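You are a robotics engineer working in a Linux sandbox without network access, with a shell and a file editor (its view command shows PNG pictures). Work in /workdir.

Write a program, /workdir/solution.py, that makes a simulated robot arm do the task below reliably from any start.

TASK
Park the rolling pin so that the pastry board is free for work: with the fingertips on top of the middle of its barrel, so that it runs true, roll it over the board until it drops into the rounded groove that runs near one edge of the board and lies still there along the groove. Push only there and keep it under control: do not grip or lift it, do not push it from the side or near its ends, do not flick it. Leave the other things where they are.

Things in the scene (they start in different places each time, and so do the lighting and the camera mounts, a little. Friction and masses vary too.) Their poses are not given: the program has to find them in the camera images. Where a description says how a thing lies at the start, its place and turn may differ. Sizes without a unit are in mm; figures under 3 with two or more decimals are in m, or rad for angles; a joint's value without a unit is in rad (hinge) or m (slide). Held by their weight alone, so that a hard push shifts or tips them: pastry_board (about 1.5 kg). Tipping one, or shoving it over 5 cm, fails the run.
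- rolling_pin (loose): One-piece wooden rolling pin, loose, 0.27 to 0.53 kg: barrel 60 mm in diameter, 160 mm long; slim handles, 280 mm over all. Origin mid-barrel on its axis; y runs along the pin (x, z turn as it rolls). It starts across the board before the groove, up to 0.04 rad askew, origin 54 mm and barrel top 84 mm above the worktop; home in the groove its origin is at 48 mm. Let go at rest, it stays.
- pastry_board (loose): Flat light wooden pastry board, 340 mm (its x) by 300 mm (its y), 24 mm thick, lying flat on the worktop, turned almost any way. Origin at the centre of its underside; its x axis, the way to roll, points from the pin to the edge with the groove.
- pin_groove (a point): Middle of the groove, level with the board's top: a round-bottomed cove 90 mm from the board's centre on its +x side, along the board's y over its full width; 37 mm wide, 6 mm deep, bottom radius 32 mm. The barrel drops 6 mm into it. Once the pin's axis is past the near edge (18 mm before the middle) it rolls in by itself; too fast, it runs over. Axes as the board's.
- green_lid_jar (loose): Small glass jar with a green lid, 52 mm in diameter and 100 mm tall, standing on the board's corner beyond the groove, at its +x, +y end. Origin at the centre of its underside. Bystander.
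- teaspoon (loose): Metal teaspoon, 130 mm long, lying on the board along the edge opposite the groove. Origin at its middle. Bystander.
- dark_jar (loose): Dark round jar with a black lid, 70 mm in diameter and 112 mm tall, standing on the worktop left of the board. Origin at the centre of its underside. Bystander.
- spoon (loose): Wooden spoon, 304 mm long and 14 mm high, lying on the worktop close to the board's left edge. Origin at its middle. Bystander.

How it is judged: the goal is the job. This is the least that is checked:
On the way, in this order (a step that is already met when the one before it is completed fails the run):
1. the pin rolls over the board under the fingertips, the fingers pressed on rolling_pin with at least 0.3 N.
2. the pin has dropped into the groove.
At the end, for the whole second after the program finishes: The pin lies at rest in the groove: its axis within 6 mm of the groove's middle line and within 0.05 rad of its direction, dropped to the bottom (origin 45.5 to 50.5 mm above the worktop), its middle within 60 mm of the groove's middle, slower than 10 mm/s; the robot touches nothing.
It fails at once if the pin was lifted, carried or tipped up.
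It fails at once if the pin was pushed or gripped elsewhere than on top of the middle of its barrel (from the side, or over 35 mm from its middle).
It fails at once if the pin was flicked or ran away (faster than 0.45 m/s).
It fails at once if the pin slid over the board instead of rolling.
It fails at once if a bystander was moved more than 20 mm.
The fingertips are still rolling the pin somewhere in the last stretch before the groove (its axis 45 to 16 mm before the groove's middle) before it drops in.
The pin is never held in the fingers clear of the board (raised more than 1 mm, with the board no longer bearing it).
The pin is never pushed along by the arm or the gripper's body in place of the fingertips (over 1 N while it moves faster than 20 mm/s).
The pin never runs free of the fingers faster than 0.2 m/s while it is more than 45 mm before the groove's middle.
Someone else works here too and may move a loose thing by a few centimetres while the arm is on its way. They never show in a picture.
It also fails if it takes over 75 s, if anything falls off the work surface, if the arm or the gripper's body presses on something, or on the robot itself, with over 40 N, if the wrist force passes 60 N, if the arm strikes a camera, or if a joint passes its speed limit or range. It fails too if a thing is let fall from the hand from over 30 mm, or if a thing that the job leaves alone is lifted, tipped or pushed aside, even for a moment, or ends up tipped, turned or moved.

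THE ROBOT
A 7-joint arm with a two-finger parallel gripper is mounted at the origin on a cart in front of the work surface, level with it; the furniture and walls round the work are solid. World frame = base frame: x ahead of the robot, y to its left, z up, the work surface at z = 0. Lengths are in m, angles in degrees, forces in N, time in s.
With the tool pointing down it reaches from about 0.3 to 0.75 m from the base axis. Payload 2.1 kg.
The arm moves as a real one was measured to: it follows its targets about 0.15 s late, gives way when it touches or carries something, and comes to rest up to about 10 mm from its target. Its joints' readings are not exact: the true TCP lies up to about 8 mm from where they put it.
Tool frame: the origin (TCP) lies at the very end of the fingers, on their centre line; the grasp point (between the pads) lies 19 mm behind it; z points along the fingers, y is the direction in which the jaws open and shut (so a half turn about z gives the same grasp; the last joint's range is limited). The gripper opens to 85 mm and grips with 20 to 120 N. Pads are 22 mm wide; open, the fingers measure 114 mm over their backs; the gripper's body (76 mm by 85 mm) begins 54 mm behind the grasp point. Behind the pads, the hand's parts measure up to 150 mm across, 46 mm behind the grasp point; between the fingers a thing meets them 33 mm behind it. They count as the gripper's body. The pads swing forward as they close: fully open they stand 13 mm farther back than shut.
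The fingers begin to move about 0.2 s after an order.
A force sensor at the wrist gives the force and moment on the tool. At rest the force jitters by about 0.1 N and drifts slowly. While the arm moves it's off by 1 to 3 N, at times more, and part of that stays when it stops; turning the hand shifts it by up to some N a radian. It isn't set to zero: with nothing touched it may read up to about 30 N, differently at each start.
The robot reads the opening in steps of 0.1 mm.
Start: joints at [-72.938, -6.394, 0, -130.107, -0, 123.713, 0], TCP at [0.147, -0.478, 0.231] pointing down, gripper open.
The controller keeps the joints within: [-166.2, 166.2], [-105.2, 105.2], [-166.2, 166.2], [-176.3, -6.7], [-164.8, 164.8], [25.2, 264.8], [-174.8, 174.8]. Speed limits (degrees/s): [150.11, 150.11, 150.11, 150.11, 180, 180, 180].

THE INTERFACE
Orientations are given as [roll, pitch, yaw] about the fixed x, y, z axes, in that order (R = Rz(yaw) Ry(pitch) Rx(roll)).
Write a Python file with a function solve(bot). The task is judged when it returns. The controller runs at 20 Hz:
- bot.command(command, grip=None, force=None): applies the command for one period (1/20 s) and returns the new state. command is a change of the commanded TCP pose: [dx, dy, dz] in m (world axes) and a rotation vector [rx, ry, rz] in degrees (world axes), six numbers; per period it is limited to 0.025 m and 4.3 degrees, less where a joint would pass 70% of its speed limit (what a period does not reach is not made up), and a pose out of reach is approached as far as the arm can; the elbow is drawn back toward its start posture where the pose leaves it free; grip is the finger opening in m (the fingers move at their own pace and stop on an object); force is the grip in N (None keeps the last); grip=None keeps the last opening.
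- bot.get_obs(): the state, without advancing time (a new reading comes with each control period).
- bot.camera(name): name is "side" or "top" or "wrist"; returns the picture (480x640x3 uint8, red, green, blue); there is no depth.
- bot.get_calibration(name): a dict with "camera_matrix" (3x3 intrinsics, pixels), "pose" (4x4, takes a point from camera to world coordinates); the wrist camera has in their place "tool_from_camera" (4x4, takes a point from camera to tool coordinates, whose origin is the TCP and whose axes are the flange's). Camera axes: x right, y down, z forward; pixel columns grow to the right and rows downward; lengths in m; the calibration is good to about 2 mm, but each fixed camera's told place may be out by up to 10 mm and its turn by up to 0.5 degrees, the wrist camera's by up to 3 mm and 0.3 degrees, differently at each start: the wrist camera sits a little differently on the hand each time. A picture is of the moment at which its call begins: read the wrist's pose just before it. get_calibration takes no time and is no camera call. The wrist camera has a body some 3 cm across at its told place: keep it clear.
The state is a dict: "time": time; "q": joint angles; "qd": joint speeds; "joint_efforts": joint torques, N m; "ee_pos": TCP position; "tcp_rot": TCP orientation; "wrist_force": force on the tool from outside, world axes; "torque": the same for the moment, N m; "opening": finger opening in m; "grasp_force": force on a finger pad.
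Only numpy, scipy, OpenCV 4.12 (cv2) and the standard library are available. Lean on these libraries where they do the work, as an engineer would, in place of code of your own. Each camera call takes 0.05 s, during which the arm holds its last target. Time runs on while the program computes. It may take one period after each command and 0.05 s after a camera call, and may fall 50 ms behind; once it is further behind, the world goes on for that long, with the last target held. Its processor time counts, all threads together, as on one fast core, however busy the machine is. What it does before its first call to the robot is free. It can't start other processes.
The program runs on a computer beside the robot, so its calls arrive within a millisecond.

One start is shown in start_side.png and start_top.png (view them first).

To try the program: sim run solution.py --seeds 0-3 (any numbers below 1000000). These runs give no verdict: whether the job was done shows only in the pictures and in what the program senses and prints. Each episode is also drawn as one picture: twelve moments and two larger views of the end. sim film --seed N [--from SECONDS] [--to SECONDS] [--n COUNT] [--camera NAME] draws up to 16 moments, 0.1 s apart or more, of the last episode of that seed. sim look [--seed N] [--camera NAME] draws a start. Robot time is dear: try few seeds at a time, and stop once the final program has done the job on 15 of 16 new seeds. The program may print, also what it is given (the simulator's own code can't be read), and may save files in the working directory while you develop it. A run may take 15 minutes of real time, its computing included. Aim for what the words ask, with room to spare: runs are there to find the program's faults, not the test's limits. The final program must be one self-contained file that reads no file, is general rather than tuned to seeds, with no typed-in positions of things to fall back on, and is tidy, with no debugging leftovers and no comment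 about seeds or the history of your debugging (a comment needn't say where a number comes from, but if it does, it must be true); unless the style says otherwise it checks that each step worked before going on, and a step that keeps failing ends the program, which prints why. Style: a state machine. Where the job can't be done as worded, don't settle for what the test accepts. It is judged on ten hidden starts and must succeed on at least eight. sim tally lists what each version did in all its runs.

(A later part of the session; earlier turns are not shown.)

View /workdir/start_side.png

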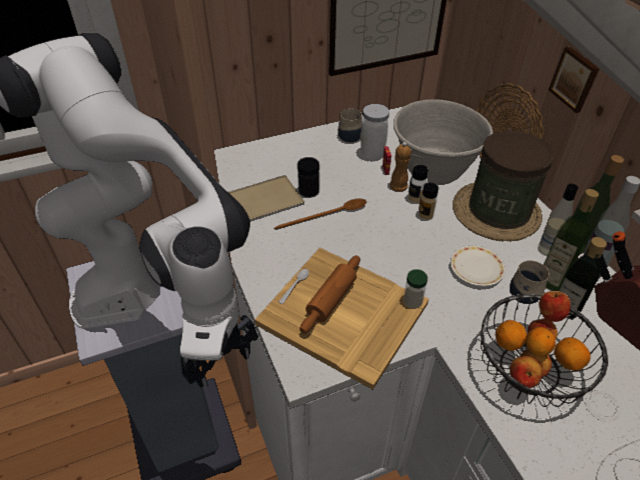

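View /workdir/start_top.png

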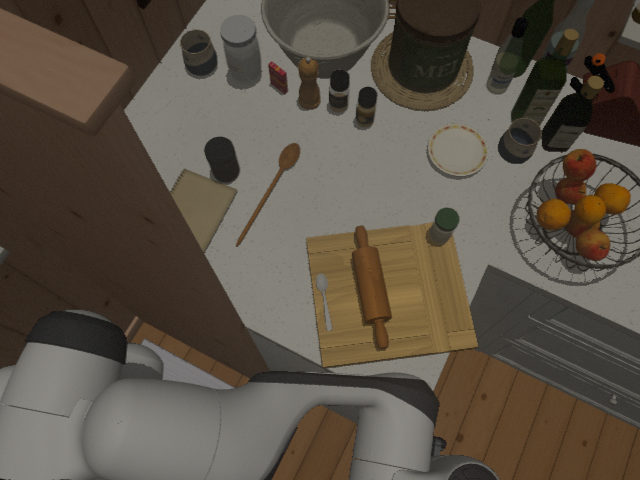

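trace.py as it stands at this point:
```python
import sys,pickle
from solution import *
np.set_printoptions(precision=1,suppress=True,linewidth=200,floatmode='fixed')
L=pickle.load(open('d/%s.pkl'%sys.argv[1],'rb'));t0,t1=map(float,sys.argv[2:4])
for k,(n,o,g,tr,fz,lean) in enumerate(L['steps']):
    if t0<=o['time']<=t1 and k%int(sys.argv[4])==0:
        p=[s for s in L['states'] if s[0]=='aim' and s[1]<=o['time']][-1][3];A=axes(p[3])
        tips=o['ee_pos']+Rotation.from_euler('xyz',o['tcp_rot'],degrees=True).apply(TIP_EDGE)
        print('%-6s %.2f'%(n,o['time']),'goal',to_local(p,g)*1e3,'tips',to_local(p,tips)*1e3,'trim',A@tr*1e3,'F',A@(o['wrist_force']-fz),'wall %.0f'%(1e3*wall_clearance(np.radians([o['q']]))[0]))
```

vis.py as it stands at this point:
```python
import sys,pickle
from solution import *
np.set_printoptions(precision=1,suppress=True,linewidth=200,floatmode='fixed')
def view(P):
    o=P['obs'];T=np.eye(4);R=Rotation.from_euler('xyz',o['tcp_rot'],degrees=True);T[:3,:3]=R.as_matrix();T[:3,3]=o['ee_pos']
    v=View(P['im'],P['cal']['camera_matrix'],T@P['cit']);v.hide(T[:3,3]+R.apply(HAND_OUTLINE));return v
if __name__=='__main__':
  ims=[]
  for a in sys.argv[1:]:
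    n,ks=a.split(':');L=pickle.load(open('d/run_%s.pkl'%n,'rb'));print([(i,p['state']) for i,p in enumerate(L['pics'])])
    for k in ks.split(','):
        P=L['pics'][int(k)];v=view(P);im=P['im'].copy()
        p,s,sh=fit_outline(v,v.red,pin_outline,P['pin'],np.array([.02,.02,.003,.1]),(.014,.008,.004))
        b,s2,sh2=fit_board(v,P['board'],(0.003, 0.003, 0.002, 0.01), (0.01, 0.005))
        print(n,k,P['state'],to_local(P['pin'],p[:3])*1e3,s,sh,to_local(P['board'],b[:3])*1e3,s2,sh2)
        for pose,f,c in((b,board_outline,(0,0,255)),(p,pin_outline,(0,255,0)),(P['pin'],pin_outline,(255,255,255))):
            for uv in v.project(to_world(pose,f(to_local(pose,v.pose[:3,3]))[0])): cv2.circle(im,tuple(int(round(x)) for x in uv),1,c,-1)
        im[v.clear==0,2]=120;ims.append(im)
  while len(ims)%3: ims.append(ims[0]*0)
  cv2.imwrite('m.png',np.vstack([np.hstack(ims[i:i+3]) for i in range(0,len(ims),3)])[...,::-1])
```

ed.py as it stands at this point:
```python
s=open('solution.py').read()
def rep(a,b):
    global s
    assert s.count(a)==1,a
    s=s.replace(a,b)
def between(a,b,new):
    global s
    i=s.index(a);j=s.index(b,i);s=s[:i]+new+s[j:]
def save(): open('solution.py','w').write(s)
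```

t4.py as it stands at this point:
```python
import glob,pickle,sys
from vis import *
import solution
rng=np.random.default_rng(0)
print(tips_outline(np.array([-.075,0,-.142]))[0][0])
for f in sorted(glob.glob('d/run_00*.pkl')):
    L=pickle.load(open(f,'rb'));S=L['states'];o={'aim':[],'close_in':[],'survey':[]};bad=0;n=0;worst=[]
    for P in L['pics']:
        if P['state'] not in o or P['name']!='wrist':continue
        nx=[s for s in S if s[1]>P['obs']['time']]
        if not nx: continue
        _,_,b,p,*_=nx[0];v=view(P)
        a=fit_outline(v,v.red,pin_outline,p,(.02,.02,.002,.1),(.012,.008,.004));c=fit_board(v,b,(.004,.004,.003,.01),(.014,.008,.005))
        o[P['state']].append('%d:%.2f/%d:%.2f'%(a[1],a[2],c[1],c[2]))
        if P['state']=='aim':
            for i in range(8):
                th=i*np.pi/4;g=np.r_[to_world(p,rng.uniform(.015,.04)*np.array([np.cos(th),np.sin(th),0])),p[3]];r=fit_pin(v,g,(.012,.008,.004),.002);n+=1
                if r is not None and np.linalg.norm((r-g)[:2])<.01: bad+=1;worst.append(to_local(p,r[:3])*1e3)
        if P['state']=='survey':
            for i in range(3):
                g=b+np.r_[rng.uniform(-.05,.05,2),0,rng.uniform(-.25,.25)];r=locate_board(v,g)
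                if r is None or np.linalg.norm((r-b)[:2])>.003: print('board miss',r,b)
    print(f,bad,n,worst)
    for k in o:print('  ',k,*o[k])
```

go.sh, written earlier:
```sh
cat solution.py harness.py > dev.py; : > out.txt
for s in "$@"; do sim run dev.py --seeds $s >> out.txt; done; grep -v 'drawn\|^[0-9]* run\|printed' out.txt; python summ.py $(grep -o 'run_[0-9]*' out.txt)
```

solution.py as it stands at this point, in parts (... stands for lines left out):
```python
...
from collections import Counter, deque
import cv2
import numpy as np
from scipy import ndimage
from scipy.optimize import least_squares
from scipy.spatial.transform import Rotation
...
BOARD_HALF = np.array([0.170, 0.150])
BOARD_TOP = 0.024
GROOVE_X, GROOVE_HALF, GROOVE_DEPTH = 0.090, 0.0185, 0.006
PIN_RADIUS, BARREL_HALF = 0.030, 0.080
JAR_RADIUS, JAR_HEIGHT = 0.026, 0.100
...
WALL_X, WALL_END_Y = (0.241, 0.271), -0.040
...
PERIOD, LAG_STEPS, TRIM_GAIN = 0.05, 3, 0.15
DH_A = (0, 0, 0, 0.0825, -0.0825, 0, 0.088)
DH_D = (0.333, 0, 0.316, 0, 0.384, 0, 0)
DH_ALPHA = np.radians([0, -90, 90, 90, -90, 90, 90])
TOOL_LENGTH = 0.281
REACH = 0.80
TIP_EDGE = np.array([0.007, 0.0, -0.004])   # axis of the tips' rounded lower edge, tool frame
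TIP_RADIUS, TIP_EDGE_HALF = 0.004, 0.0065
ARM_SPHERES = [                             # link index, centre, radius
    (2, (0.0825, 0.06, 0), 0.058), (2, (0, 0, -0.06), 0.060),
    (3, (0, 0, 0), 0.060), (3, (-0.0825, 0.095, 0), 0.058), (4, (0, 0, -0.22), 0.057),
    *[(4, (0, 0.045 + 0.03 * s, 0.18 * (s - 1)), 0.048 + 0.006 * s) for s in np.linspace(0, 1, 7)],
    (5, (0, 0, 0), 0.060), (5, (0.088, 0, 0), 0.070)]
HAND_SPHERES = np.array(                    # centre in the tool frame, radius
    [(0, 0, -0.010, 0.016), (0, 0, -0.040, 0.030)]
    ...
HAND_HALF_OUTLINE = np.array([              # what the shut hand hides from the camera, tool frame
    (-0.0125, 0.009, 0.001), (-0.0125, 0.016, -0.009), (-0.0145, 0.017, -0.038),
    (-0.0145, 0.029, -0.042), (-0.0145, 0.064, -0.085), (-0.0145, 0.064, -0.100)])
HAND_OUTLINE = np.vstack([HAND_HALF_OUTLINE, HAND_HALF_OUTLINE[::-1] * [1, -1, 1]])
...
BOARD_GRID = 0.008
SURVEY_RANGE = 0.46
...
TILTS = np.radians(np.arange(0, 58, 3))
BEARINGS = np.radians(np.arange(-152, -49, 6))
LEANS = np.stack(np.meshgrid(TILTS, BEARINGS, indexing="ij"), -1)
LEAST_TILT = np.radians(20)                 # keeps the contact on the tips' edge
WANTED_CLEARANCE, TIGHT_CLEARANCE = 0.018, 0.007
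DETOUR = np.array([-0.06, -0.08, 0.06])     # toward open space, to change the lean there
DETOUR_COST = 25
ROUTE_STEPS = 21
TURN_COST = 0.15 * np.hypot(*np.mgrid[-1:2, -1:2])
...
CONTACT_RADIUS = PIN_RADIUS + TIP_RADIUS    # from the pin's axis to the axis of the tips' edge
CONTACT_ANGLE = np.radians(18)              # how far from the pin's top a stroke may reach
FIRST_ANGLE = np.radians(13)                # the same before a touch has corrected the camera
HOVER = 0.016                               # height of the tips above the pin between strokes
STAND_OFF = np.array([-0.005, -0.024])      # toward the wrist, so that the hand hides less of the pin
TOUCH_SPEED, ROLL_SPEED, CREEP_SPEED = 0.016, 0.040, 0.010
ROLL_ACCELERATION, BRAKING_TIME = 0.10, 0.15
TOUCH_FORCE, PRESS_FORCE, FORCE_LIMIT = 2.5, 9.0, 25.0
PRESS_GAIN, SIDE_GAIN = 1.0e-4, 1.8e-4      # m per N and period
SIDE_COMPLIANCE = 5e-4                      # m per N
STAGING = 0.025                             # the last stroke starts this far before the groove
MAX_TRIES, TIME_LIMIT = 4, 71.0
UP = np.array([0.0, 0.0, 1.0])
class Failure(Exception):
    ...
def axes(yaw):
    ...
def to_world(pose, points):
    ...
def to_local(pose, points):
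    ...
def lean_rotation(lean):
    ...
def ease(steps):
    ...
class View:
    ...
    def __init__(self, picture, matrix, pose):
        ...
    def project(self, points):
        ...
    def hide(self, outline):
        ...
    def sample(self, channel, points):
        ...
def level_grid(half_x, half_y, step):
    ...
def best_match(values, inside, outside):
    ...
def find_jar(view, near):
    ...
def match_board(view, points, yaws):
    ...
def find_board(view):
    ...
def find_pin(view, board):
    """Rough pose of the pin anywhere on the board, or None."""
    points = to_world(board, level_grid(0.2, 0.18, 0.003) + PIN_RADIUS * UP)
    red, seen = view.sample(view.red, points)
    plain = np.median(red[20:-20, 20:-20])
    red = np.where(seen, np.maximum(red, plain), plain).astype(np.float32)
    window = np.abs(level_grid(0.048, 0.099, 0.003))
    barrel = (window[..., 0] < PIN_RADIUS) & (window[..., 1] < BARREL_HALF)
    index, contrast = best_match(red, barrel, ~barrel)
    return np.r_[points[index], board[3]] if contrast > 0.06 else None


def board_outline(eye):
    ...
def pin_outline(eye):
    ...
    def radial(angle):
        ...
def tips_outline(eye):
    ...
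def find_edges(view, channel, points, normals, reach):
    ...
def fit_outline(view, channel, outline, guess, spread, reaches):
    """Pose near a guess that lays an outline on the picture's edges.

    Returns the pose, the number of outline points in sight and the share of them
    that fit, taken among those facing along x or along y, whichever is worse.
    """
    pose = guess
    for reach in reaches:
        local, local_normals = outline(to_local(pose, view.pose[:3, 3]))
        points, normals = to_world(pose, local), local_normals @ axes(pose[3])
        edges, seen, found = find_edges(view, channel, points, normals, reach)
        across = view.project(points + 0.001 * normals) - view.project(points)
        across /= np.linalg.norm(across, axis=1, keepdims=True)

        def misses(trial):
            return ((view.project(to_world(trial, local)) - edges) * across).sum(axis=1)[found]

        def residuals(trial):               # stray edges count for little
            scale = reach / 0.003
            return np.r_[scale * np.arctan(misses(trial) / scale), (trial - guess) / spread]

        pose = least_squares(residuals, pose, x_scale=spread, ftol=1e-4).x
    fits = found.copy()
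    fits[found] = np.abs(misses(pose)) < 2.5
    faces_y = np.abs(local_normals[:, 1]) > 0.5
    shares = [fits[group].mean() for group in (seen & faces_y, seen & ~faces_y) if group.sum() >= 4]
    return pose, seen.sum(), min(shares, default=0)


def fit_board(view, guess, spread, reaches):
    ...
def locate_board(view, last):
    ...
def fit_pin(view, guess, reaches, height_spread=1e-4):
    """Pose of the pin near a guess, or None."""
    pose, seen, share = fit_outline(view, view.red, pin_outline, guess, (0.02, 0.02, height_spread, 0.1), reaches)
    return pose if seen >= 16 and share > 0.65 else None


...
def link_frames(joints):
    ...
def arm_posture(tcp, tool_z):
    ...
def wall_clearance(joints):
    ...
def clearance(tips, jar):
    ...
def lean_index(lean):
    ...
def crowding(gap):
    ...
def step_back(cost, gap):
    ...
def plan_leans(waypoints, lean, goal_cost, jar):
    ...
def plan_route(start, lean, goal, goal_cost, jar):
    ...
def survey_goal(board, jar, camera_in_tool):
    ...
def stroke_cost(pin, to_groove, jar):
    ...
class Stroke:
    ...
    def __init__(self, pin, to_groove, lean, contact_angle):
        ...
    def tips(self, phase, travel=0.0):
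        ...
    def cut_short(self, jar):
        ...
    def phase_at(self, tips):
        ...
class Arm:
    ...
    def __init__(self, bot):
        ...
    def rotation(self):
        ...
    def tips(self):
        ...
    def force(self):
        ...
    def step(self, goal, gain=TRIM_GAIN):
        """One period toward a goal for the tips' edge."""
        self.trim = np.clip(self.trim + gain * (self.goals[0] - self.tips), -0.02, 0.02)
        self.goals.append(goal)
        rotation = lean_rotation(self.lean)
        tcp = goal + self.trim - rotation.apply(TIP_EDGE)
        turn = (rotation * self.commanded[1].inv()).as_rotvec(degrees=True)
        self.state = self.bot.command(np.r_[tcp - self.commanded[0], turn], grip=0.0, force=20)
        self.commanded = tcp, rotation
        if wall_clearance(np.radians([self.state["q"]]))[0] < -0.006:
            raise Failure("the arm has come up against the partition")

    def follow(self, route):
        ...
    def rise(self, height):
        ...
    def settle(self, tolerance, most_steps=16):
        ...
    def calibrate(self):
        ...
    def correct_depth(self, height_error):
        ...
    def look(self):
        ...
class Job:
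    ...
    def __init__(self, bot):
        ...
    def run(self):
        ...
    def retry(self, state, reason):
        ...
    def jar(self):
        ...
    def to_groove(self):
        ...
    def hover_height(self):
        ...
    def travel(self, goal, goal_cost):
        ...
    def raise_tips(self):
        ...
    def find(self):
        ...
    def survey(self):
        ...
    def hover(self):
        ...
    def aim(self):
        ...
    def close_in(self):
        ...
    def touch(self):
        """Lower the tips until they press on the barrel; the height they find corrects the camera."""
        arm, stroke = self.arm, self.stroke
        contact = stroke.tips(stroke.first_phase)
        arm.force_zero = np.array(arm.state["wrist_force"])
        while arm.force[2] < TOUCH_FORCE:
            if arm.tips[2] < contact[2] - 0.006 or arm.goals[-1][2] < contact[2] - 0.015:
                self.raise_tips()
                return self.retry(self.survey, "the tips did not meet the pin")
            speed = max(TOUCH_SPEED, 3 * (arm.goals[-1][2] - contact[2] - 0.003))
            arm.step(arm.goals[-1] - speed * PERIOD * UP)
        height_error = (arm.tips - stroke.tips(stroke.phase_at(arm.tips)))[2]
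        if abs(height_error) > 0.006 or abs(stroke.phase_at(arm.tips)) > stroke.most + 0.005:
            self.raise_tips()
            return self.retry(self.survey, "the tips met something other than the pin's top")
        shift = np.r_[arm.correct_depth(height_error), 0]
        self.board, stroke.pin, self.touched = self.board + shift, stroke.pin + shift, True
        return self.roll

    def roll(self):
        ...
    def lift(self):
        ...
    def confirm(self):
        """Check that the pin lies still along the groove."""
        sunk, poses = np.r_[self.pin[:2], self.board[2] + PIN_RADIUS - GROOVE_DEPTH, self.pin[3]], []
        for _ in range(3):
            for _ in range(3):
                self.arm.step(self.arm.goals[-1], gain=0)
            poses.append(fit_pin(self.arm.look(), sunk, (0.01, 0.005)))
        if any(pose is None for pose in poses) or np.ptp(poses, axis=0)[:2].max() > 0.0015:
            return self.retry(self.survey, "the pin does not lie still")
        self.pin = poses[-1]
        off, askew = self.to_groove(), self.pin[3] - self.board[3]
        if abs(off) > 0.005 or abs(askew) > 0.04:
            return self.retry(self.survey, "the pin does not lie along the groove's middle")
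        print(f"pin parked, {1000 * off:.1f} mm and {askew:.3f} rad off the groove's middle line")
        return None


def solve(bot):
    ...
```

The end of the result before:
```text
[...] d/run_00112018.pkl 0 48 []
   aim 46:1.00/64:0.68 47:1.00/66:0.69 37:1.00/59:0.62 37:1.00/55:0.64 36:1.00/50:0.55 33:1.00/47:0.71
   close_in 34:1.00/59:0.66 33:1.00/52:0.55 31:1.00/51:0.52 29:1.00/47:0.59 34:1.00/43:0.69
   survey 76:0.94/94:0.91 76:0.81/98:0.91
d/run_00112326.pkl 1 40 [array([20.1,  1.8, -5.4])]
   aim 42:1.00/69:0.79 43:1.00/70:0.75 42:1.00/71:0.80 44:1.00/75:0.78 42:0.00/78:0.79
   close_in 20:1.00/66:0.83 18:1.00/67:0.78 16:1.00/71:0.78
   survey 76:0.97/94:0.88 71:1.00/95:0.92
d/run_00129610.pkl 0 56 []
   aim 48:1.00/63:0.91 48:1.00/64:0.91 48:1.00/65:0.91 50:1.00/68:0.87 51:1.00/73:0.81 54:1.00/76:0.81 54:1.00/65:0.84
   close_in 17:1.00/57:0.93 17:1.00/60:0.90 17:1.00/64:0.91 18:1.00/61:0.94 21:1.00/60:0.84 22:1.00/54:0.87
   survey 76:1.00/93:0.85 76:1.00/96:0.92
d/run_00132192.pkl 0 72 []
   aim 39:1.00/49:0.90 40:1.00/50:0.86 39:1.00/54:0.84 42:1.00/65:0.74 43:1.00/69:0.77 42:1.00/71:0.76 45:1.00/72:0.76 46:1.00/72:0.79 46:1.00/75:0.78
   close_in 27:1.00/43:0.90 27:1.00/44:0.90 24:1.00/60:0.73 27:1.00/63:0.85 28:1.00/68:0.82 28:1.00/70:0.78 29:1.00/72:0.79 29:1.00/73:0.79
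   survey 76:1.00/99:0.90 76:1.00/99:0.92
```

```bash
cd /workdir; sh go.sh 1 18 34 13 20
```

```text
seed 1: ran (38.96 s, 1.56 s of it while the program computed)
  peaks (forces smoothed over 0.04 s; joint_speed as a share of its limit): {'wrist_N': 10.48, 'joint_speed': 0.2}
    the wrist camera does not show the pin: trying again
    the wrist camera does not show the pin: trying again
    the wrist camera does not show the pin: trying again
    stopped: the wrist camera does not show the pin (4 tries)
    log run_00127628
seed 18: ran (30.02 s, 0.97 s of it while the program computed)
  peaks (forces smoothed over 0.04 s; joint_speed as a share of its limit): {'wrist_N': 13.24, 'joint_speed': 0.24}
    pin parked, -1.6 mm and -0.006 rad off the groove's middle line
    log run_00101933
seed 34: ran (42.08 s, 1.27 s of it while the program computed)
  peaks (forces smoothed over 0.04 s; joint_speed as a share of its limit): {'wrist_N': 9.73, 'joint_speed': 0.26}
    pin parked, 0.4 mm and 0.004 rad off the groove's middle line
    log run_00126688
seed 13: ran (47.78 s, 1.33 s of it while the program computed)
  peaks (forces smoothed over 0.04 s; joint_speed as a share of its limit): {'wrist_N': 12.92, 'joint_speed': 0.32}
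    the wrist camera does not show the pin: trying again
    the wrist camera does not show the pin: trying again
    the wrist camera does not show the pin: trying again
    stopped: the wrist camera does not show the pin (4 tries)
    log run_00130015
seed 20: ran (39.73 s, 1.03 s of it while the program computed)
  peaks (forces smoothed over 0.04 s; joint_speed as a share of its limit): {'wrist_N': 9.57, 'joint_speed': 0.29}
    pin parked, 1.5 mm and 0.004 rad off the groove's middle line
    log run_00136446
run_00127628 T 37.5 board [ 519.0 -233.8   23.9] vs find [ 11.0 -17.8] wall 29@5.3 jar 85 bowl 100 cal [-2.3 -1.7 -1.4] jarmoved 3 q7 57
   survey 4.0 pin [-138.0   -2.2   30.0] skew -0.007
   10.0 to 135.4 lean [ 45 -80] plan 27.6 got [28.0 -1.9] ang -15..10 y 4 Fz [4.4 9.8] Fy 1.9 Fx 1.6 v 43 apex [34.7  2.9] d.u -0.2 hover 11
   15.3 to 107.1 lean [ 48 -74] plan 25.3 got [25.7 -1.2] ang -13..7 y 3 Fz [ 4.0 10.6] Fy 2.0 Fx 1.1 v 44 apex [34.6  3.2] d.u -0.1 hover 12
   20.3 to  81.5 lean [ 48 -74] plan 25.1 got [25.7 -2.6] ang -11..8 y 2 Fz [ 4.4 10.6] Fy 2.0 Fx 1.6 v 44 apex [34.5  3.3] d.u -0.1 hover 16
   25.8 to  55.9 lean [ 48 -74] plan 24.7 got [24.8  0.1] ang -9..10 y 0 Fz [ 4.5 10.7] Fy 1.6 Fx 1.1 v 47 apex [34.1  2.6] d.u -0.2 hover 16
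   31.2 to  31.4 lean [ 48 -74] plan 27.4 got [0.0 0.0] ang -10..90 y 1 Fz [ 4.2 10.4] Fy 1.3 Fx 3.1 v 54 apex [0.0 0.0] d.u -0.2 hover 17
run_00101933 T 28.6 board [ 565.6 -193.8  125.8] vs find [  1.6 -17.8] wall 10@23.1 jar 19 bowl 116 cal [-2.4  0.7  0.3] jarmoved 3 q7 68
   survey 4.2 pin [-72.0   1.8  30.0] skew 0.002
   10.0 to  69.9 lean [ 57 -80] plan 14.4 got [12.5 -2.9] ang -2..15 y 2 Fz [ 5.0 13.3] Fy 3.5 Fx 0.9 v 59 apex [33.4 -2.1] d.u -0.9 hover 15
   18.6 to  61.2 lean [  45 -146] plan 29.9 got [29.2  0.5] ang -15..15 y 1 Fz [ 3.3 11.9] Fy 3.6 Fx 2.9 v 53 apex [33.7  1.3] d.u 0.0 hover 18
   24.4 to  32.2 lean [  36 -128] plan 21.2 got [27.4  4.8] ang -13..0 y 1 Fz [ 3.8 12.7] Fy 3.2 Fx 2.3 v 58 apex [0.0 0.0] d.u -0.3 hover 13
   survey 28.1 pin [-0.5  4.6 30.0] skew -0.005
run_00126688 T 40.6 board [ 542.0 -193.7  295.1] vs find [10.0 -1.7] wall 29@5.5 jar 29 bowl 84 cal [-3.5 -0.8 -2.6] jarmoved 4 q7 65
   survey 4.1 pin [-123.2   12.3   30.0] skew 0.031
   10.5 to 125.5 lean [ 57 -80] plan 16.7 got [17.8  0.3] ang -15..4 y 1 Fz [6.5 9.4] Fy 2.4 Fx 1.4 v 44 apex [34.3  2.2] d.u 1.0 hover 13
   15.8 to 108.6 lean [ 57 -68] plan 20.9 got [20.0  0.5] ang -21..11 y 1 Fz [4.6 7.8] Fy 2.2 Fx 1.9 v 43 apex [33.8  0.1] d.u 1.0 hover 14
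   21.3 to  87.4 lean [ 57 -80] plan 20.8 got [21.3  0.5] ang -18..9 y 1 Fz [4.9 8.1] Fy 2.5 Fx 1.6 v 46 apex [33.9  0.8] d.u 1.0 hover 15
   26.4 to  65.6 lean [ 51 -80] plan 20.3 got [20.8  0.5] ang -17..10 y 2 Fz [3.8 8.5] Fy 2.2 Fx 2.1 v 45 apex [34.1  1.1] d.u 1.0 hover 11
   31.6 to  44.7 lean [ 48 -86] plan 19.7 got [20.0  0.4] ang -15..8 y 2 Fz [3.4 8.7] Fy 2.1 Fx 1.5 v 51 apex [34.0  1.3] d.u 0.9 hover 12
   36.4 to  24.2 lean [ 45 -86] plan 20.2 got [25.9 -2.5] ang -16..2 y 2 Fz [3.8 8.0] Fy 2.4 Fx 3.2 v 56 apex [0.0 0.0] d.u 0.9 hover 11
   survey 40.1 pin [-0.8 15.1 30.0] skew 0.002
run_00130015 T 46.4 board [ 559.4 -238.5  178.9] vs find [ -4.6 -14.5] wall 21@38.2 jar 22 bowl 96 cal [-1.4  2.0 -1.5] jarmoved 3 q7 96
   survey 4.0 pin [-163.1   16.8   30.0] skew -0.039
   10.0 to 163.5 lean [ 39 -86] plan 24.3 got [25.1  0.6] ang -6..13 y 2 Fz [ 4.2 10.0] Fy 2.0 Fx 1.1 v 45 apex [33.7 -2.7] d.u -0.1 hover 10
   15.6 to 139.3 lean [ 42 -80] plan 27.1 got [27.4  0.5] ang -15..11 y 2 Fz [ 4.9 11.5] Fy 1.3 Fx 2.6 v 45 apex [33.4  1.5] d.u -0.2 hover 15
   21.0 to 112.1 lean [ 42 -80] plan 27.0 got [27.4  0.2] ang -12..13 y 1 Fz [ 4.3 10.8] Fy 1.9 Fx 1.7 v 51 apex [33.5 -1.0] d.u -0.2 hover 16
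   26.4 to  84.6 lean [ 42 -80] plan 26.8 got [27.4  0.3] ang -12..13 y 1 Fz [ 4.1 11.3] Fy 2.0 Fx 2.1 v 52 apex [33.4 -0.3] d.u -0.2 hover 15
   31.9 to  57.8 lean [ 42 -86] plan 26.5 got [23.2 -2.0] ang -12..16 y 1 Fz [ 4.1 11.7] Fy 1.2 Fx 1.9 v 52 apex [33.6  1.8] d.u -0.1 hover 15
   39.5 to  27.5 lean [  21 -152] plan 23.5 got [0.0 0.0] ang -15..74 y 2 Fz [ 5.9 12.9] Fy 1.5 Fx 3.4 v 52 apex [0.0 0.0] d.u 0.9 hover 12
run_00136446 T 38.4 board [ 473.4 -258.7  256.7] vs find [ 5.4 -2.7] wall 24@23.6 jar 42 bowl 299 cal [-0.7  0.5 -0.7] jarmoved 2 q7 64
   survey 3.6 pin [-131.5  -16.7   30.0] skew 0.042
    9.5 to 130.3 lean [  21 -116] plan 17.6 got [17.6  1.7] ang -13..10 y 3 Fz [5.8 8.9] Fy 2.3 Fx 1.2 v 44 apex [34.1  0.4] d.u 1.0 hover 10
   14.6 to 112.6 lean [  21 -116] plan 21.8 got [21.9  0.6] ang -13..18 y 3 Fz [3.1 9.2] Fy 2.4 Fx 1.4 v 50 apex [34.0 -0.0] d.u 1.0 hover 15
   19.6 to  90.8 lean [  21 -116] plan 21.9 got [22.1  1.6] ang -13..17 y 4 Fz [4.2 9.2] Fy 3.2 Fx 1.3 v 53 apex [34.1  0.5] d.u 1.0 hover 14
   24.6 to  69.1 lean [  21 -116] plan 22.0 got [22.4  1.3] ang -14..17 y 5 Fz [4.4 9.3] Fy 2.3 Fx 1.3 v 53 apex [34.1  0.5] d.u 1.0 hover 14
   29.7 to  46.7 lean [  21 -116] plan 21.7 got [22.5  1.1] ang -14..16 y 4 Fz [4.6 8.9] Fy 2.6 Fx 1.4 v 52 apex [34.2  0.7] d.u 1.0 hover 14
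   34.5 to  24.3 lean [  21 -116] plan 20.3 got [28.1 -1.4] ang -14..4 y 4 Fz [4.5 9.5] Fy 3.3 Fx 3.5 v 53 apex [0.0 0.0] d.u 1.0 hover 13
   survey 37.8 pin [-1.1 -4.3 30.0] skew -0.000
```

```bash
cd /workdir; python trace.py run_00136446 22.9 25.0 1; python - <<'E'
from vis import *
ims=[]
for n in('00127628','00130015'):
    L=pickle.load(open('d/run_%s.pkl'%n,'rb'));P=L['pics'][-1];v=view(P);b=L['states'][-1][2];r=find_pin(v,b);print(to_local(b,r[:3])*1e3)
    for dz in(0,-.006):
        p,s,sh=fit_outline(v,v.red,pin_outline,r+[0,0,dz,0],(.02,.02,1e-4,.1),(.02,.01,.005));print(to_local(b,p[:3])*1e3,s,sh)
    im=P['im'].copy()
    for uv in v.project(to_world(p,pin_outline(to_local(p,v.pose[:3,3]))[0])): im[int(uv[1]+.5),int(uv[0]+.5)]=(0,255,0)
    ims.append(cv2.resize(im,None,fx=1.5,fy=1.5))
cv2.imwrite('m.png',np.hstack(ims)[...,::-1])
E
```

View /workdir/m.png

```text
touch  22.92 goal [-10.9  -0.0  37.9] tips [-12.5  -4.8  44.8] trim [ 2.4  0.8 -0.8] F [-0.1  0.1  0.1] wall 29
touch  22.97 goal [-10.9  -0.0  37.1] tips [-12.2  -4.8  43.6] trim [ 2.6  1.5 -1.6] F [-0.1  0.2  0.5] wall 29
touch  23.02 goal [-10.9  -0.0  36.3] tips [-11.8  -4.7  42.0] trim [ 2.8  2.2 -2.3] F [-0.6 -0.1  0.4] wall 28
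touch  23.07 goal [-10.9  -0.0  35.5] tips [-11.4  -4.7  40.1] trim [ 2.9  2.9 -2.9] F [-0.0  0.6  0.1] wall 27
touch  23.12 goal [-10.9  -0.0  34.7] tips [-11.1  -4.8  38.2] trim [ 3.0  3.6 -3.4] F [ 0.0  0.4 -0.2] wall 27
touch  23.17 goal [-10.9  -0.0  33.9] tips [-10.7  -4.8  36.3] trim [ 3.1  4.3 -3.7] F [-0.0  0.2 -0.3] wall 26
touch  23.22 goal [-10.9  -0.0  33.1] tips [-10.4  -4.8  34.5] trim [ 3.0  5.1 -3.8] F [ 0.0 -0.0  0.0] wall 25
touch  23.27 goal [-10.9  -0.0  32.3] tips [-10.1  -4.6  33.1] trim [ 2.9  5.8 -3.7] F [-0.9 -1.6  6.5] wall 25
roll   23.32 goal [-10.7  -1.1  32.0] tips [-9.9 -4.0 33.2] trim [ 2.9  5.8 -3.7] F [-0.5 -1.3  3.0] wall 25
roll   23.37 goal [-10.2  -1.2  31.5] tips [-9.6 -3.4 33.5] trim [ 2.9  5.8 -3.7] F [ 0.0 -0.9  1.4] wall 24
roll   23.42 goal [-9.4 -1.1 30.9] tips [-9.6 -3.4 33.2] trim [ 2.9  5.8 -3.7] F [-0.4 -1.2  3.7] wall 24
roll   23.47 goal [-8.4 -1.5 30.4] tips [-9.6 -3.4 33.1] trim [ 2.9  5.8 -3.7] F [-0.7 -1.5  4.7] wall 24
roll   23.52 goal [-7.2 -1.9 30.1] tips [-9.6 -3.4 33.2] trim [ 2.9  5.8 -3.7] F [-0.6 -1.8  4.4] wall 24
roll   23.57 goal [-5.7 -2.4 29.7] tips [-9.6 -3.4 33.1] trim [ 2.9  5.8 -3.7] F [-0.6 -1.8  4.8] wall 24
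roll   23.62 goal [-3.9 -2.7 29.3] tips [-9.6 -3.4 33.1] trim [ 2.9  5.8 -3.7] F [-0.9 -1.8  5.1] wall 24
roll   23.67 goal [-1.9 -3.0 29.0] tips [-9.2 -3.4 33.1] trim [ 2.9  5.8 -3.7] F [-1.1 -1.5  5.4] wall 24
roll   23.72 goal [ 0.1 -3.2 28.7] tips [-8.4 -3.4 33.2] trim [ 2.9  5.8 -3.7] F [-1.1 -2.1  5.8] wall 24
roll   23.77 goal [ 2.1 -3.9 28.5] tips [-6.9 -3.4 33.4] trim [ 2.9  5.8 -3.7] F [-1.1 -2.2  6.1] wall 24
roll   23.82 goal [ 4.1 -4.3 28.3] tips [-4.8 -3.4 33.6] trim [ 2.9  5.8 -3.7] F [-1.0 -1.7  6.7] wall 24
roll   23.87 goal [ 6.1 -4.4 28.2] tips [-2.4 -3.5 33.8] trim [ 2.9  5.8 -3.7] F [-0.5 -1.1  6.8] wall 25
roll   23.92 goal [ 8.1 -4.3 28.0] tips [ 0.3 -3.5 34.0] trim [ 2.9  5.8 -3.7] F [-0.6 -1.7  6.9] wall 25
roll   23.97 goal [10.1 -4.8 27.8] tips [ 2.9 -3.4 34.2] trim [ 2.9  5.8 -3.7] F [-0.5 -1.5  7.6] wall 25
roll   24.02 goal [12.1 -5.0 27.7] tips [ 5.4 -3.4 34.3] trim [ 2.9  5.8 -3.7] F [-0.3 -1.8  8.2] wall 25
roll   24.07 goal [14.1 -5.5 27.6] tips [ 7.8 -3.4 34.3] trim [ 2.9  5.8 -3.7] F [-0.0 -1.1  7.6] wall 25
roll   24.12 goal [16.1 -5.4 27.5] tips [10.1 -3.4 34.4] trim [ 2.9  5.8 -3.7] F [ 0.1 -2.0  8.7] wall 25
roll   24.17 goal [18.1 -6.2 27.4] tips [12.2 -3.4 34.3] trim [ 2.9  5.8 -3.7] F [-0.1 -1.4  8.7] wall 25
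roll   24.22 goal [20.1 -6.1 27.3] tips [14.3 -3.3 34.3] trim [ 2.9  5.8 -3.7] F [-0.2 -2.3  8.8] wall 25
roll   24.27 goal [22.1 -7.0 27.2] tips [16.5 -3.4 34.3] trim [ 2.9  5.8 -3.7] F [ 0.2 -1.8  8.5] wall 25
roll   24.32 goal [24.1 -7.0 27.0] tips [18.6 -3.4 34.2] trim [ 2.9  5.8 -3.7] F [ 0.2 -1.8  8.2] wall 25
roll   24.37 goal [26.0 -7.4 26.8] tips [20.9 -3.4 34.1] trim [ 2.9  5.8 -3.7] F [ 0.5 -1.4  8.4] wall 25
roll   24.42 goal [27.6 -7.5 26.6] tips [23.1 -3.4 34.0] trim [ 2.9  5.8 -3.7] F [ 0.1 -1.5  8.2] wall 26
roll   24.47 goal [28.9 -7.8 26.4] tips [25.4 -3.4 33.8] trim [ 2.9  5.8 -3.7] F [ 0.3 -1.7  8.7] wall 26
roll   24.52 goal [30.1 -8.2 26.2] tips [27.4 -3.4 33.5] trim [ 2.9  5.8 -3.7] F [ 0.6 -2.3  8.5] wall 26
roll   24.57 goal [31.0 -8.9 25.9] tips [29.3 -3.4 33.4] trim [ 2.9  5.8 -3.7] F [ 1.3 -2.1  9.0] wall 26
roll   24.62 goal [31.8 -9.2 25.8] tips [31.0 -3.4 33.1] trim [ 2.9  5.8 -3.7] F [ 1.0 -1.9  9.3] wall 26
lift   24.67 goal [31.0 -3.4 26.3] tips [32.4 -3.4 33.0] trim [ 1.5  0.0 -3.7] F [ 1.0 -1.6  8.7] wall 26
lift   24.72 goal [31.0 -3.4 27.7] tips [33.4 -3.5 32.8] trim [ 1.5  0.0 -3.7] F [ 1.5 -1.3  9.1] wall 26
lift   24.77 goal [31.0 -3.4 30.0] tips [33.8 -3.4 32.8] trim [ 1.5  0.0 -3.7] F [ 1.6 -1.6  9.0] wall 26
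lift   24.82 goal [31.0 -3.4 32.9] tips [33.8 -3.4 32.8] trim [ 1.5  0.0 -3.7] F [ 0.8 -2.0  8.7] wall 26
lift   24.87 goal [31.0 -3.4 36.2] tips [33.9 -3.3 32.9] trim [ 1.5  0.0 -3.7] F [ 1.1 -2.5  7.4] wall 26
lift   24.92 goal [31.0 -3.4 39.7] tips [33.9 -3.2 33.0] trim [ 1.5  0.0 -3.7] F [ 0.7 -1.9  5.0] wall 26
lift   24.97 goal [31.0 -3.4 43.0] tips [33.9 -3.2 33.3] trim [ 1.5  0.0 -3.7] F [ 0.2 -1.5  2.5] wall 26
[93.0 -6.0 30.0]
[88.6 -7.6 30.0] 76 0.4375
[91.3 -7.5 24.0] 76 0.625
[90.0  9.0 30.0]
[89.2  9.9 30.0] 76 0.5
[90.7  9.8 24.0] 76 0.9375
```

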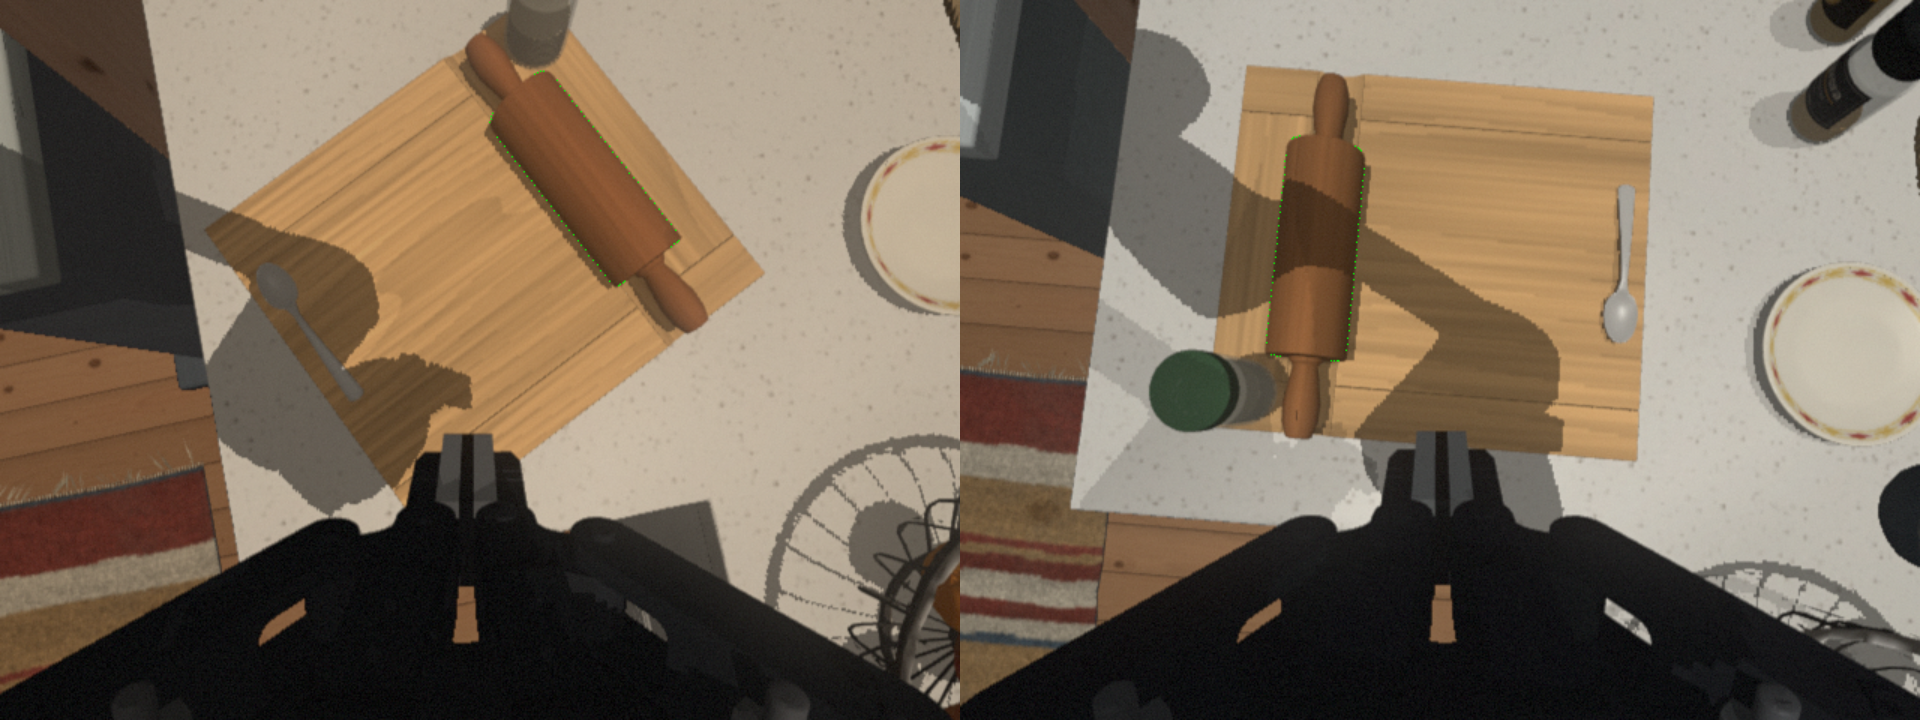

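```bash
cd /workdir; python - <<'E'
from ed import *
rep('''toward a goal for the tips' edge."""
        self.trim = np.clip(self.trim + gain * (self.goals[0] - self.tips), -0.02, 0.02)''','''toward a goal for the tips' edge; the trim gain is a number or a matrix."""
        self.trim = np.clip(self.trim + np.dot(gain, self.goals[0] - self.tips), -0.02, 0.02)''')
rep("            arm.step(arm.goals[-1] - speed * PERIOD * UP)","            arm.step(arm.goals[-1] - speed * PERIOD * UP, gain)")
rep('''        contact = stroke.tips(stroke.first_phase)
''','''        contact, sideways = stroke.tips(stroke.first_phase), axes(stroke.pin[3])[1]
        gain = TRIM_GAIN * (np.eye(3) - np.outer(sideways, sideways))   # no pull along the pin's axis
''')
rep('''    return np.r_[points[index], board[3]] if contrast > 0.06 else None''','''    if contrast < 0.06:
        return None
    in_groove = abs(to_local(board, points[index])[0] - GROOVE_X) < 0.012
    return np.r_[points[index] - in_groove * GROOVE_DEPTH * UP, board[3]]''')
rep("np.abs(misses(pose)) < 2.5","np.abs(misses(pose)) < 3.5")
rep("share > 0.65 else None","share > 0.55 else None")
rep("        sunk, poses = np.r_[self.pin[:2], self.board[2] + PIN_RADIUS - GROOVE_DEPTH, self.pin[3]], []\n","        poses = []\n")
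rep("self.arm.look(), sunk,","self.arm.look(), self.pin,")
save()
E
cat >> t4.py <<'E'
    for P in L['pics']:
        if P['state']=='survey':
            nx=[s for s in S if s[1]>P['obs']['time']] or S[-1:]
            v=view(P);b=locate_board(v,nx[0][2]);r=find_pin(v,b);p,s,sh=fit_outline(v,v.red,pin_outline,r,(.02,.02,1e-4,.1),(.02,.01,.005));print('   S',to_local(b,p[:3])*1e3,s,round(sh,2))
E
python t4.py | grep -v '^   aim\|^   close\|^   survey'; sh go.sh 20 28 19 24
```

```text
[-0.0 -0.0 -0.0]
d/run_00101933.pkl 1 32 [array([  0.0, -29.6,  -0.2])]
   S [18.1  1.8 30.0] 76 1.0
   S [91.5  2.4 24.0] 76 1.0
d/run_00105051.pkl 0 64 []
   S [-63.8  16.8  30.0] 73 1.0
   S [92.3  9.5 24.0] 76 0.98
d/run_00112018.pkl 0 48 []
   S [-21.5 -15.1  30.0] 76 0.94
   S [ 91.7 -20.4  24.0] 76 0.81
d/run_00112326.pkl 0 40 []
   S [15.5 -8.6 30.0] 76 1.0
   S [89.0 -4.8 24.0] 69 1.0
d/run_00126688.pkl 0 56 []
   S [-33.2  12.4  30.0] 76 1.0
   S [89.6 17.1 24.0] 74 1.0
seed 20: ran (39.88 s, 1.08 s of it while the program computed)
  peaks (forces smoothed over 0.04 s; joint_speed as a share of its limit): {'wrist_N': 9.31, 'joint_speed': 0.29}
    pin parked, 1.4 mm and 0.003 rad off the groove's middle line
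    log run_00136446
seed 28: ran (50.52 s, 1.17 s of it while the program computed)
  peaks (forces smoothed over 0.04 s; joint_speed as a share of its limit): {'wrist_N': 11.92, 'joint_speed': 0.31}
    pin parked, -1.5 mm and -0.002 rad off the groove's middle line
    log run_00099241
seed 19: ran (40.1 s, 1.05 s of it while the program computed)
  peaks (forces smoothed over 0.04 s; joint_speed as a share of its limit): {'wrist_N': 13.35, 'joint_speed': 0.23}
    pin parked, -1.4 mm and -0.005 rad off the groove's middle line
    log run_00113329
seed 24: ran (37.3 s, 1.2 s of it while the program computed)
  peaks (forces smoothed over 0.04 s; joint_speed as a share of its limit): {'wrist_N': 11.83, 'joint_speed': 0.23}
    pin parked, 1.6 mm and 0.001 rad off the groove's middle line
    log run_00126543
run_00136446 T 38.5 board [ 473.4 -258.7  256.7] vs find [ 5.4 -2.7] wall 26@23.6 jar 48 bowl 304 cal [-0.7  0.5 -0.7] jarmoved 2 q7 64
   survey 3.6 pin [-131.5  -16.7   30.0] skew 0.042
    9.6 to 130.3 lean [  21 -116] plan 17.6 got [17.5  0.8] ang -12..11 y 6 Fz [4.3 8.5] Fy 2.3 Fx 1.2 v 44 apex [34.1  0.5] d.u 1.0 hover 10
   14.8 to 112.7 lean [  21 -116] plan 21.9 got [22.0  0.5] ang -15..16 y 6 Fz [3.9 9.2] Fy 2.1 Fx 1.6 v 49 apex [34.2  0.3] d.u 1.0 hover 15
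   19.9 to  90.8 lean [  21 -116] plan 21.9 got [22.2  0.3] ang -14..17 y 5 Fz [3.9 9.0] Fy 1.7 Fx 1.3 v 47 apex [34.2  0.1] d.u 1.0 hover 15
   24.9 to  69.0 lean [  21 -116] plan 22.0 got [21.8  0.2] ang -15..15 y 6 Fz [4.2 8.8] Fy 2.2 Fx 1.1 v 47 apex [34.3  0.3] d.u 1.0 hover 14
   29.8 to  47.2 lean [  21 -116] plan 22.2 got [22.2  0.0] ang -16..15 y 6 Fz [3.7 8.9] Fy 1.9 Fx 1.4 v 47 apex [34.3  0.3] d.u 1.0 hover 12
   34.6 to  25.0 lean [  21 -116] plan 21.0 got [28.5 -2.8] ang -15..4 y 7 Fz [4.0 8.6] Fy 1.9 Fx 3.7 v 51 apex [0.0 0.0] d.u 1.0 hover 11
   survey 37.9 pin [-1.4 -9.1 24.0] skew 0.003
run_00099241 T 49.1 board [ 591.8 -208.1  110.9] vs find [  3.8 -16.1] wall 22@45.5 jar 89 bowl 67 cal [-0.4 -1.0 -3.8] jarmoved 3 q7 73
   survey 4.3 pin [-164.5   -6.8   30.0] skew 0.034
   10.2 to 163.6 lean [ 42 -92] plan 16.9 got [15.7  0.7] ang -6..16 y 4 Fz [ 4.6 12.0] Fy 3.1 Fx 1.6 v 44 apex [33.7 -2.0] d.u -0.9 hover 11
   15.3 to 146.5 lean [ 45 -86] plan 24.3 got [23.7  0.5] ang -21..14 y 2 Fz [3.5 9.8] Fy 2.1 Fx 2.7 v 46 apex [33.3 -0.2] d.u -0.9 hover 13
   20.5 to 122.8 lean [ 51 -86] plan 24.5 got [23.2  0.8] ang -18..17 y 1 Fz [ 3.5 10.8] Fy 3.7 Fx 2.3 v 49 apex [33.5 -0.2] d.u -0.9 hover 15
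   25.5 to  99.3 lean [ 54 -80] plan 24.8 got [23.7  0.3] ang -22..16 y 2 Fz [3.1 9.3] Fy 2.1 Fx 2.4 v 47 apex [33.3 -0.0] d.u -1.0 hover 16
   30.2 to  75.6 lean [ 57 -80] plan 16.9 got [14.6  0.6] ang -14..12 y 0 Fz [ 4.6 11.5] Fy 3.0 Fx 2.3 v 59 apex [33.7 -0.5] d.u -1.0 hover 16
   35.0 to  60.5 lean [ 57 -74] plan 17.7 got [16.1  0.1] ang -16..14 y 1 Fz [ 4.0 11.0] Fy 2.0 Fx 2.4 v 56 apex [33.7 -0.1] d.u -1.0 hover 16
   39.8 to  44.6 lean [ 57 -68] plan 19.6 got [17.7  0.2] ang -18..17 y 2 Fz [ 4.1 10.5] Fy 1.8 Fx 2.5 v 51 apex [33.4  0.1] d.u -1.0 hover 15
   44.6 to  27.8 lean [ 57 -62] plan 16.8 got [29.4 -1.5] ang -19..-10 y 0 Fz [ 3.9 10.8] Fy 1.8 Fx 2.5 v 56 apex [0.0 0.0] d.u -1.0 hover 15
   survey 48.5 pin [ 1.5 -1.2 24.0] skew -0.003
run_00113329 T 38.7 board [ 506.8 -186.8  118.9] vs find [ -1.2 -18.8] wall 14@33.6 jar 21 bowl 171 cal [-2.2 -1.2 -2.5] jarmoved 3 q7 64
   survey 3.9 pin [-138.1    8.2   30.0] skew 0.001
    9.7 to 138.7 lean [ 54 -98] plan 19.6 got [17.1 -2.9] ang -7..16 y 1 Fz [ 3.1 10.9] Fy 3.5 Fx 1.3 v 55 apex [33.4 -2.6] d.u -0.8 hover 10
   17.1 to 121.6 lean [  36 -146] plan 30.1 got [30.0 -1.2] ang -17..12 y 3 Fz [ 5.1 12.4] Fy 2.6 Fx 2.5 v 55 apex [33.6  2.5] d.u -0.1 hover 14
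   23.1 to  90.8 lean [  30 -128] plan 30.2 got [30.7  0.3] ang -16..13 y 2 Fz [ 4.1 12.7] Fy 2.8 Fx 2.9 v 57 apex [33.5  1.6] d.u -0.4 hover 14
   29.1 to  60.6 lean [  36 -122] plan 30.8 got [31.0 -0.5] ang -19..12 y 4 Fz [ 5.0 12.3] Fy 2.6 Fx 3.2 v 56 apex [33.5  3.1] d.u -0.5 hover 14
   34.7 to  29.1 lean [  36 -104] plan 25.1 got [29.0  1.0] ang -14..11 y 1 Fz [ 4.0 13.2] Fy 3.1 Fx 3.3 v 61 apex [0.0 0.0] d.u -0.7 hover 15
   survey 38.1 pin [ 1.6  5.5 24.0] skew -0.004
run_00126543 T 35.9 board [ 548.4 -219.9  252.2] vs find [  8.4 -19.9] wall 26@5.3 jar 26 bowl 127 cal [ 0.7 -1.9 -3.5] jarmoved 3 q7 63
   survey 4.2 pin [-115.4    2.7   30.0] skew -0.032
   10.3 to 116.6 lean [ 54 -86] plan 18.3 got [18.1  0.0] ang -14..7 y 3 Fz [4.7 9.4] Fy 2.5 Fx 1.4 v 44 apex [34.0  0.7] d.u 0.9 hover 13
   15.8 to  98.9 lean [ 51 -86] plan 24.6 got [24.3  0.6] ang -17..13 y 4 Fz [ 4.3 10.0] Fy 2.4 Fx 2.0 v 48 apex [33.7  0.4] d.u 0.9 hover 12
   21.5 to  75.2 lean [ 45 -74] plan 24.7 got [24.4  0.1] ang -15..13 y 6 Fz [ 4.3 11.9] Fy 2.5 Fx 1.7 v 51 apex [33.7  1.1] d.u 0.8 hover 11
   27.1 to  51.5 lean [ 42 -74] plan 25.6 got [25.2  0.4] ang -15..13 y 4 Fz [ 4.7 10.7] Fy 2.6 Fx 1.5 v 44 apex [33.6 -0.1] d.u 0.8 hover 10
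   32.2 to  26.4 lean [ 39 -68] plan 22.4 got [24.2 -1.3] ang -12..6 y 6 Fz [4.3 9.1] Fy 2.0 Fx 4.2 v 51 apex [0.0 0.0] d.u 0.8 hover 12
   survey 35.3 pin [-1.5  0.2 24.0] skew 0.001
Traceback (most recent call last):
  File "/workdir/t4.py", line 13, in <module>
    a=fit_outline(v,v.red,pin_outline,p,(.02,.02,.002,.1),(.012,.008,.004));c=fit_board(v,b,(.004,.004,.003,.01),(.014,.008,.005))
  File "/workdir/solution.py", line 283, in fit_outline
    local, local_normals = outline(to_local(pose, view.pose[:3, 3]))
                                   ~~~~~~~~^^^^^^^^^^^^^^^^^^^^^^^^
  File "/workdir/solution.py", line 103, in to_local
    return (points - pose[:3]) @ axes(pose[3]).T
                     ~~~~^^^^
TypeError: 'NoneType' object is not subscriptable
```

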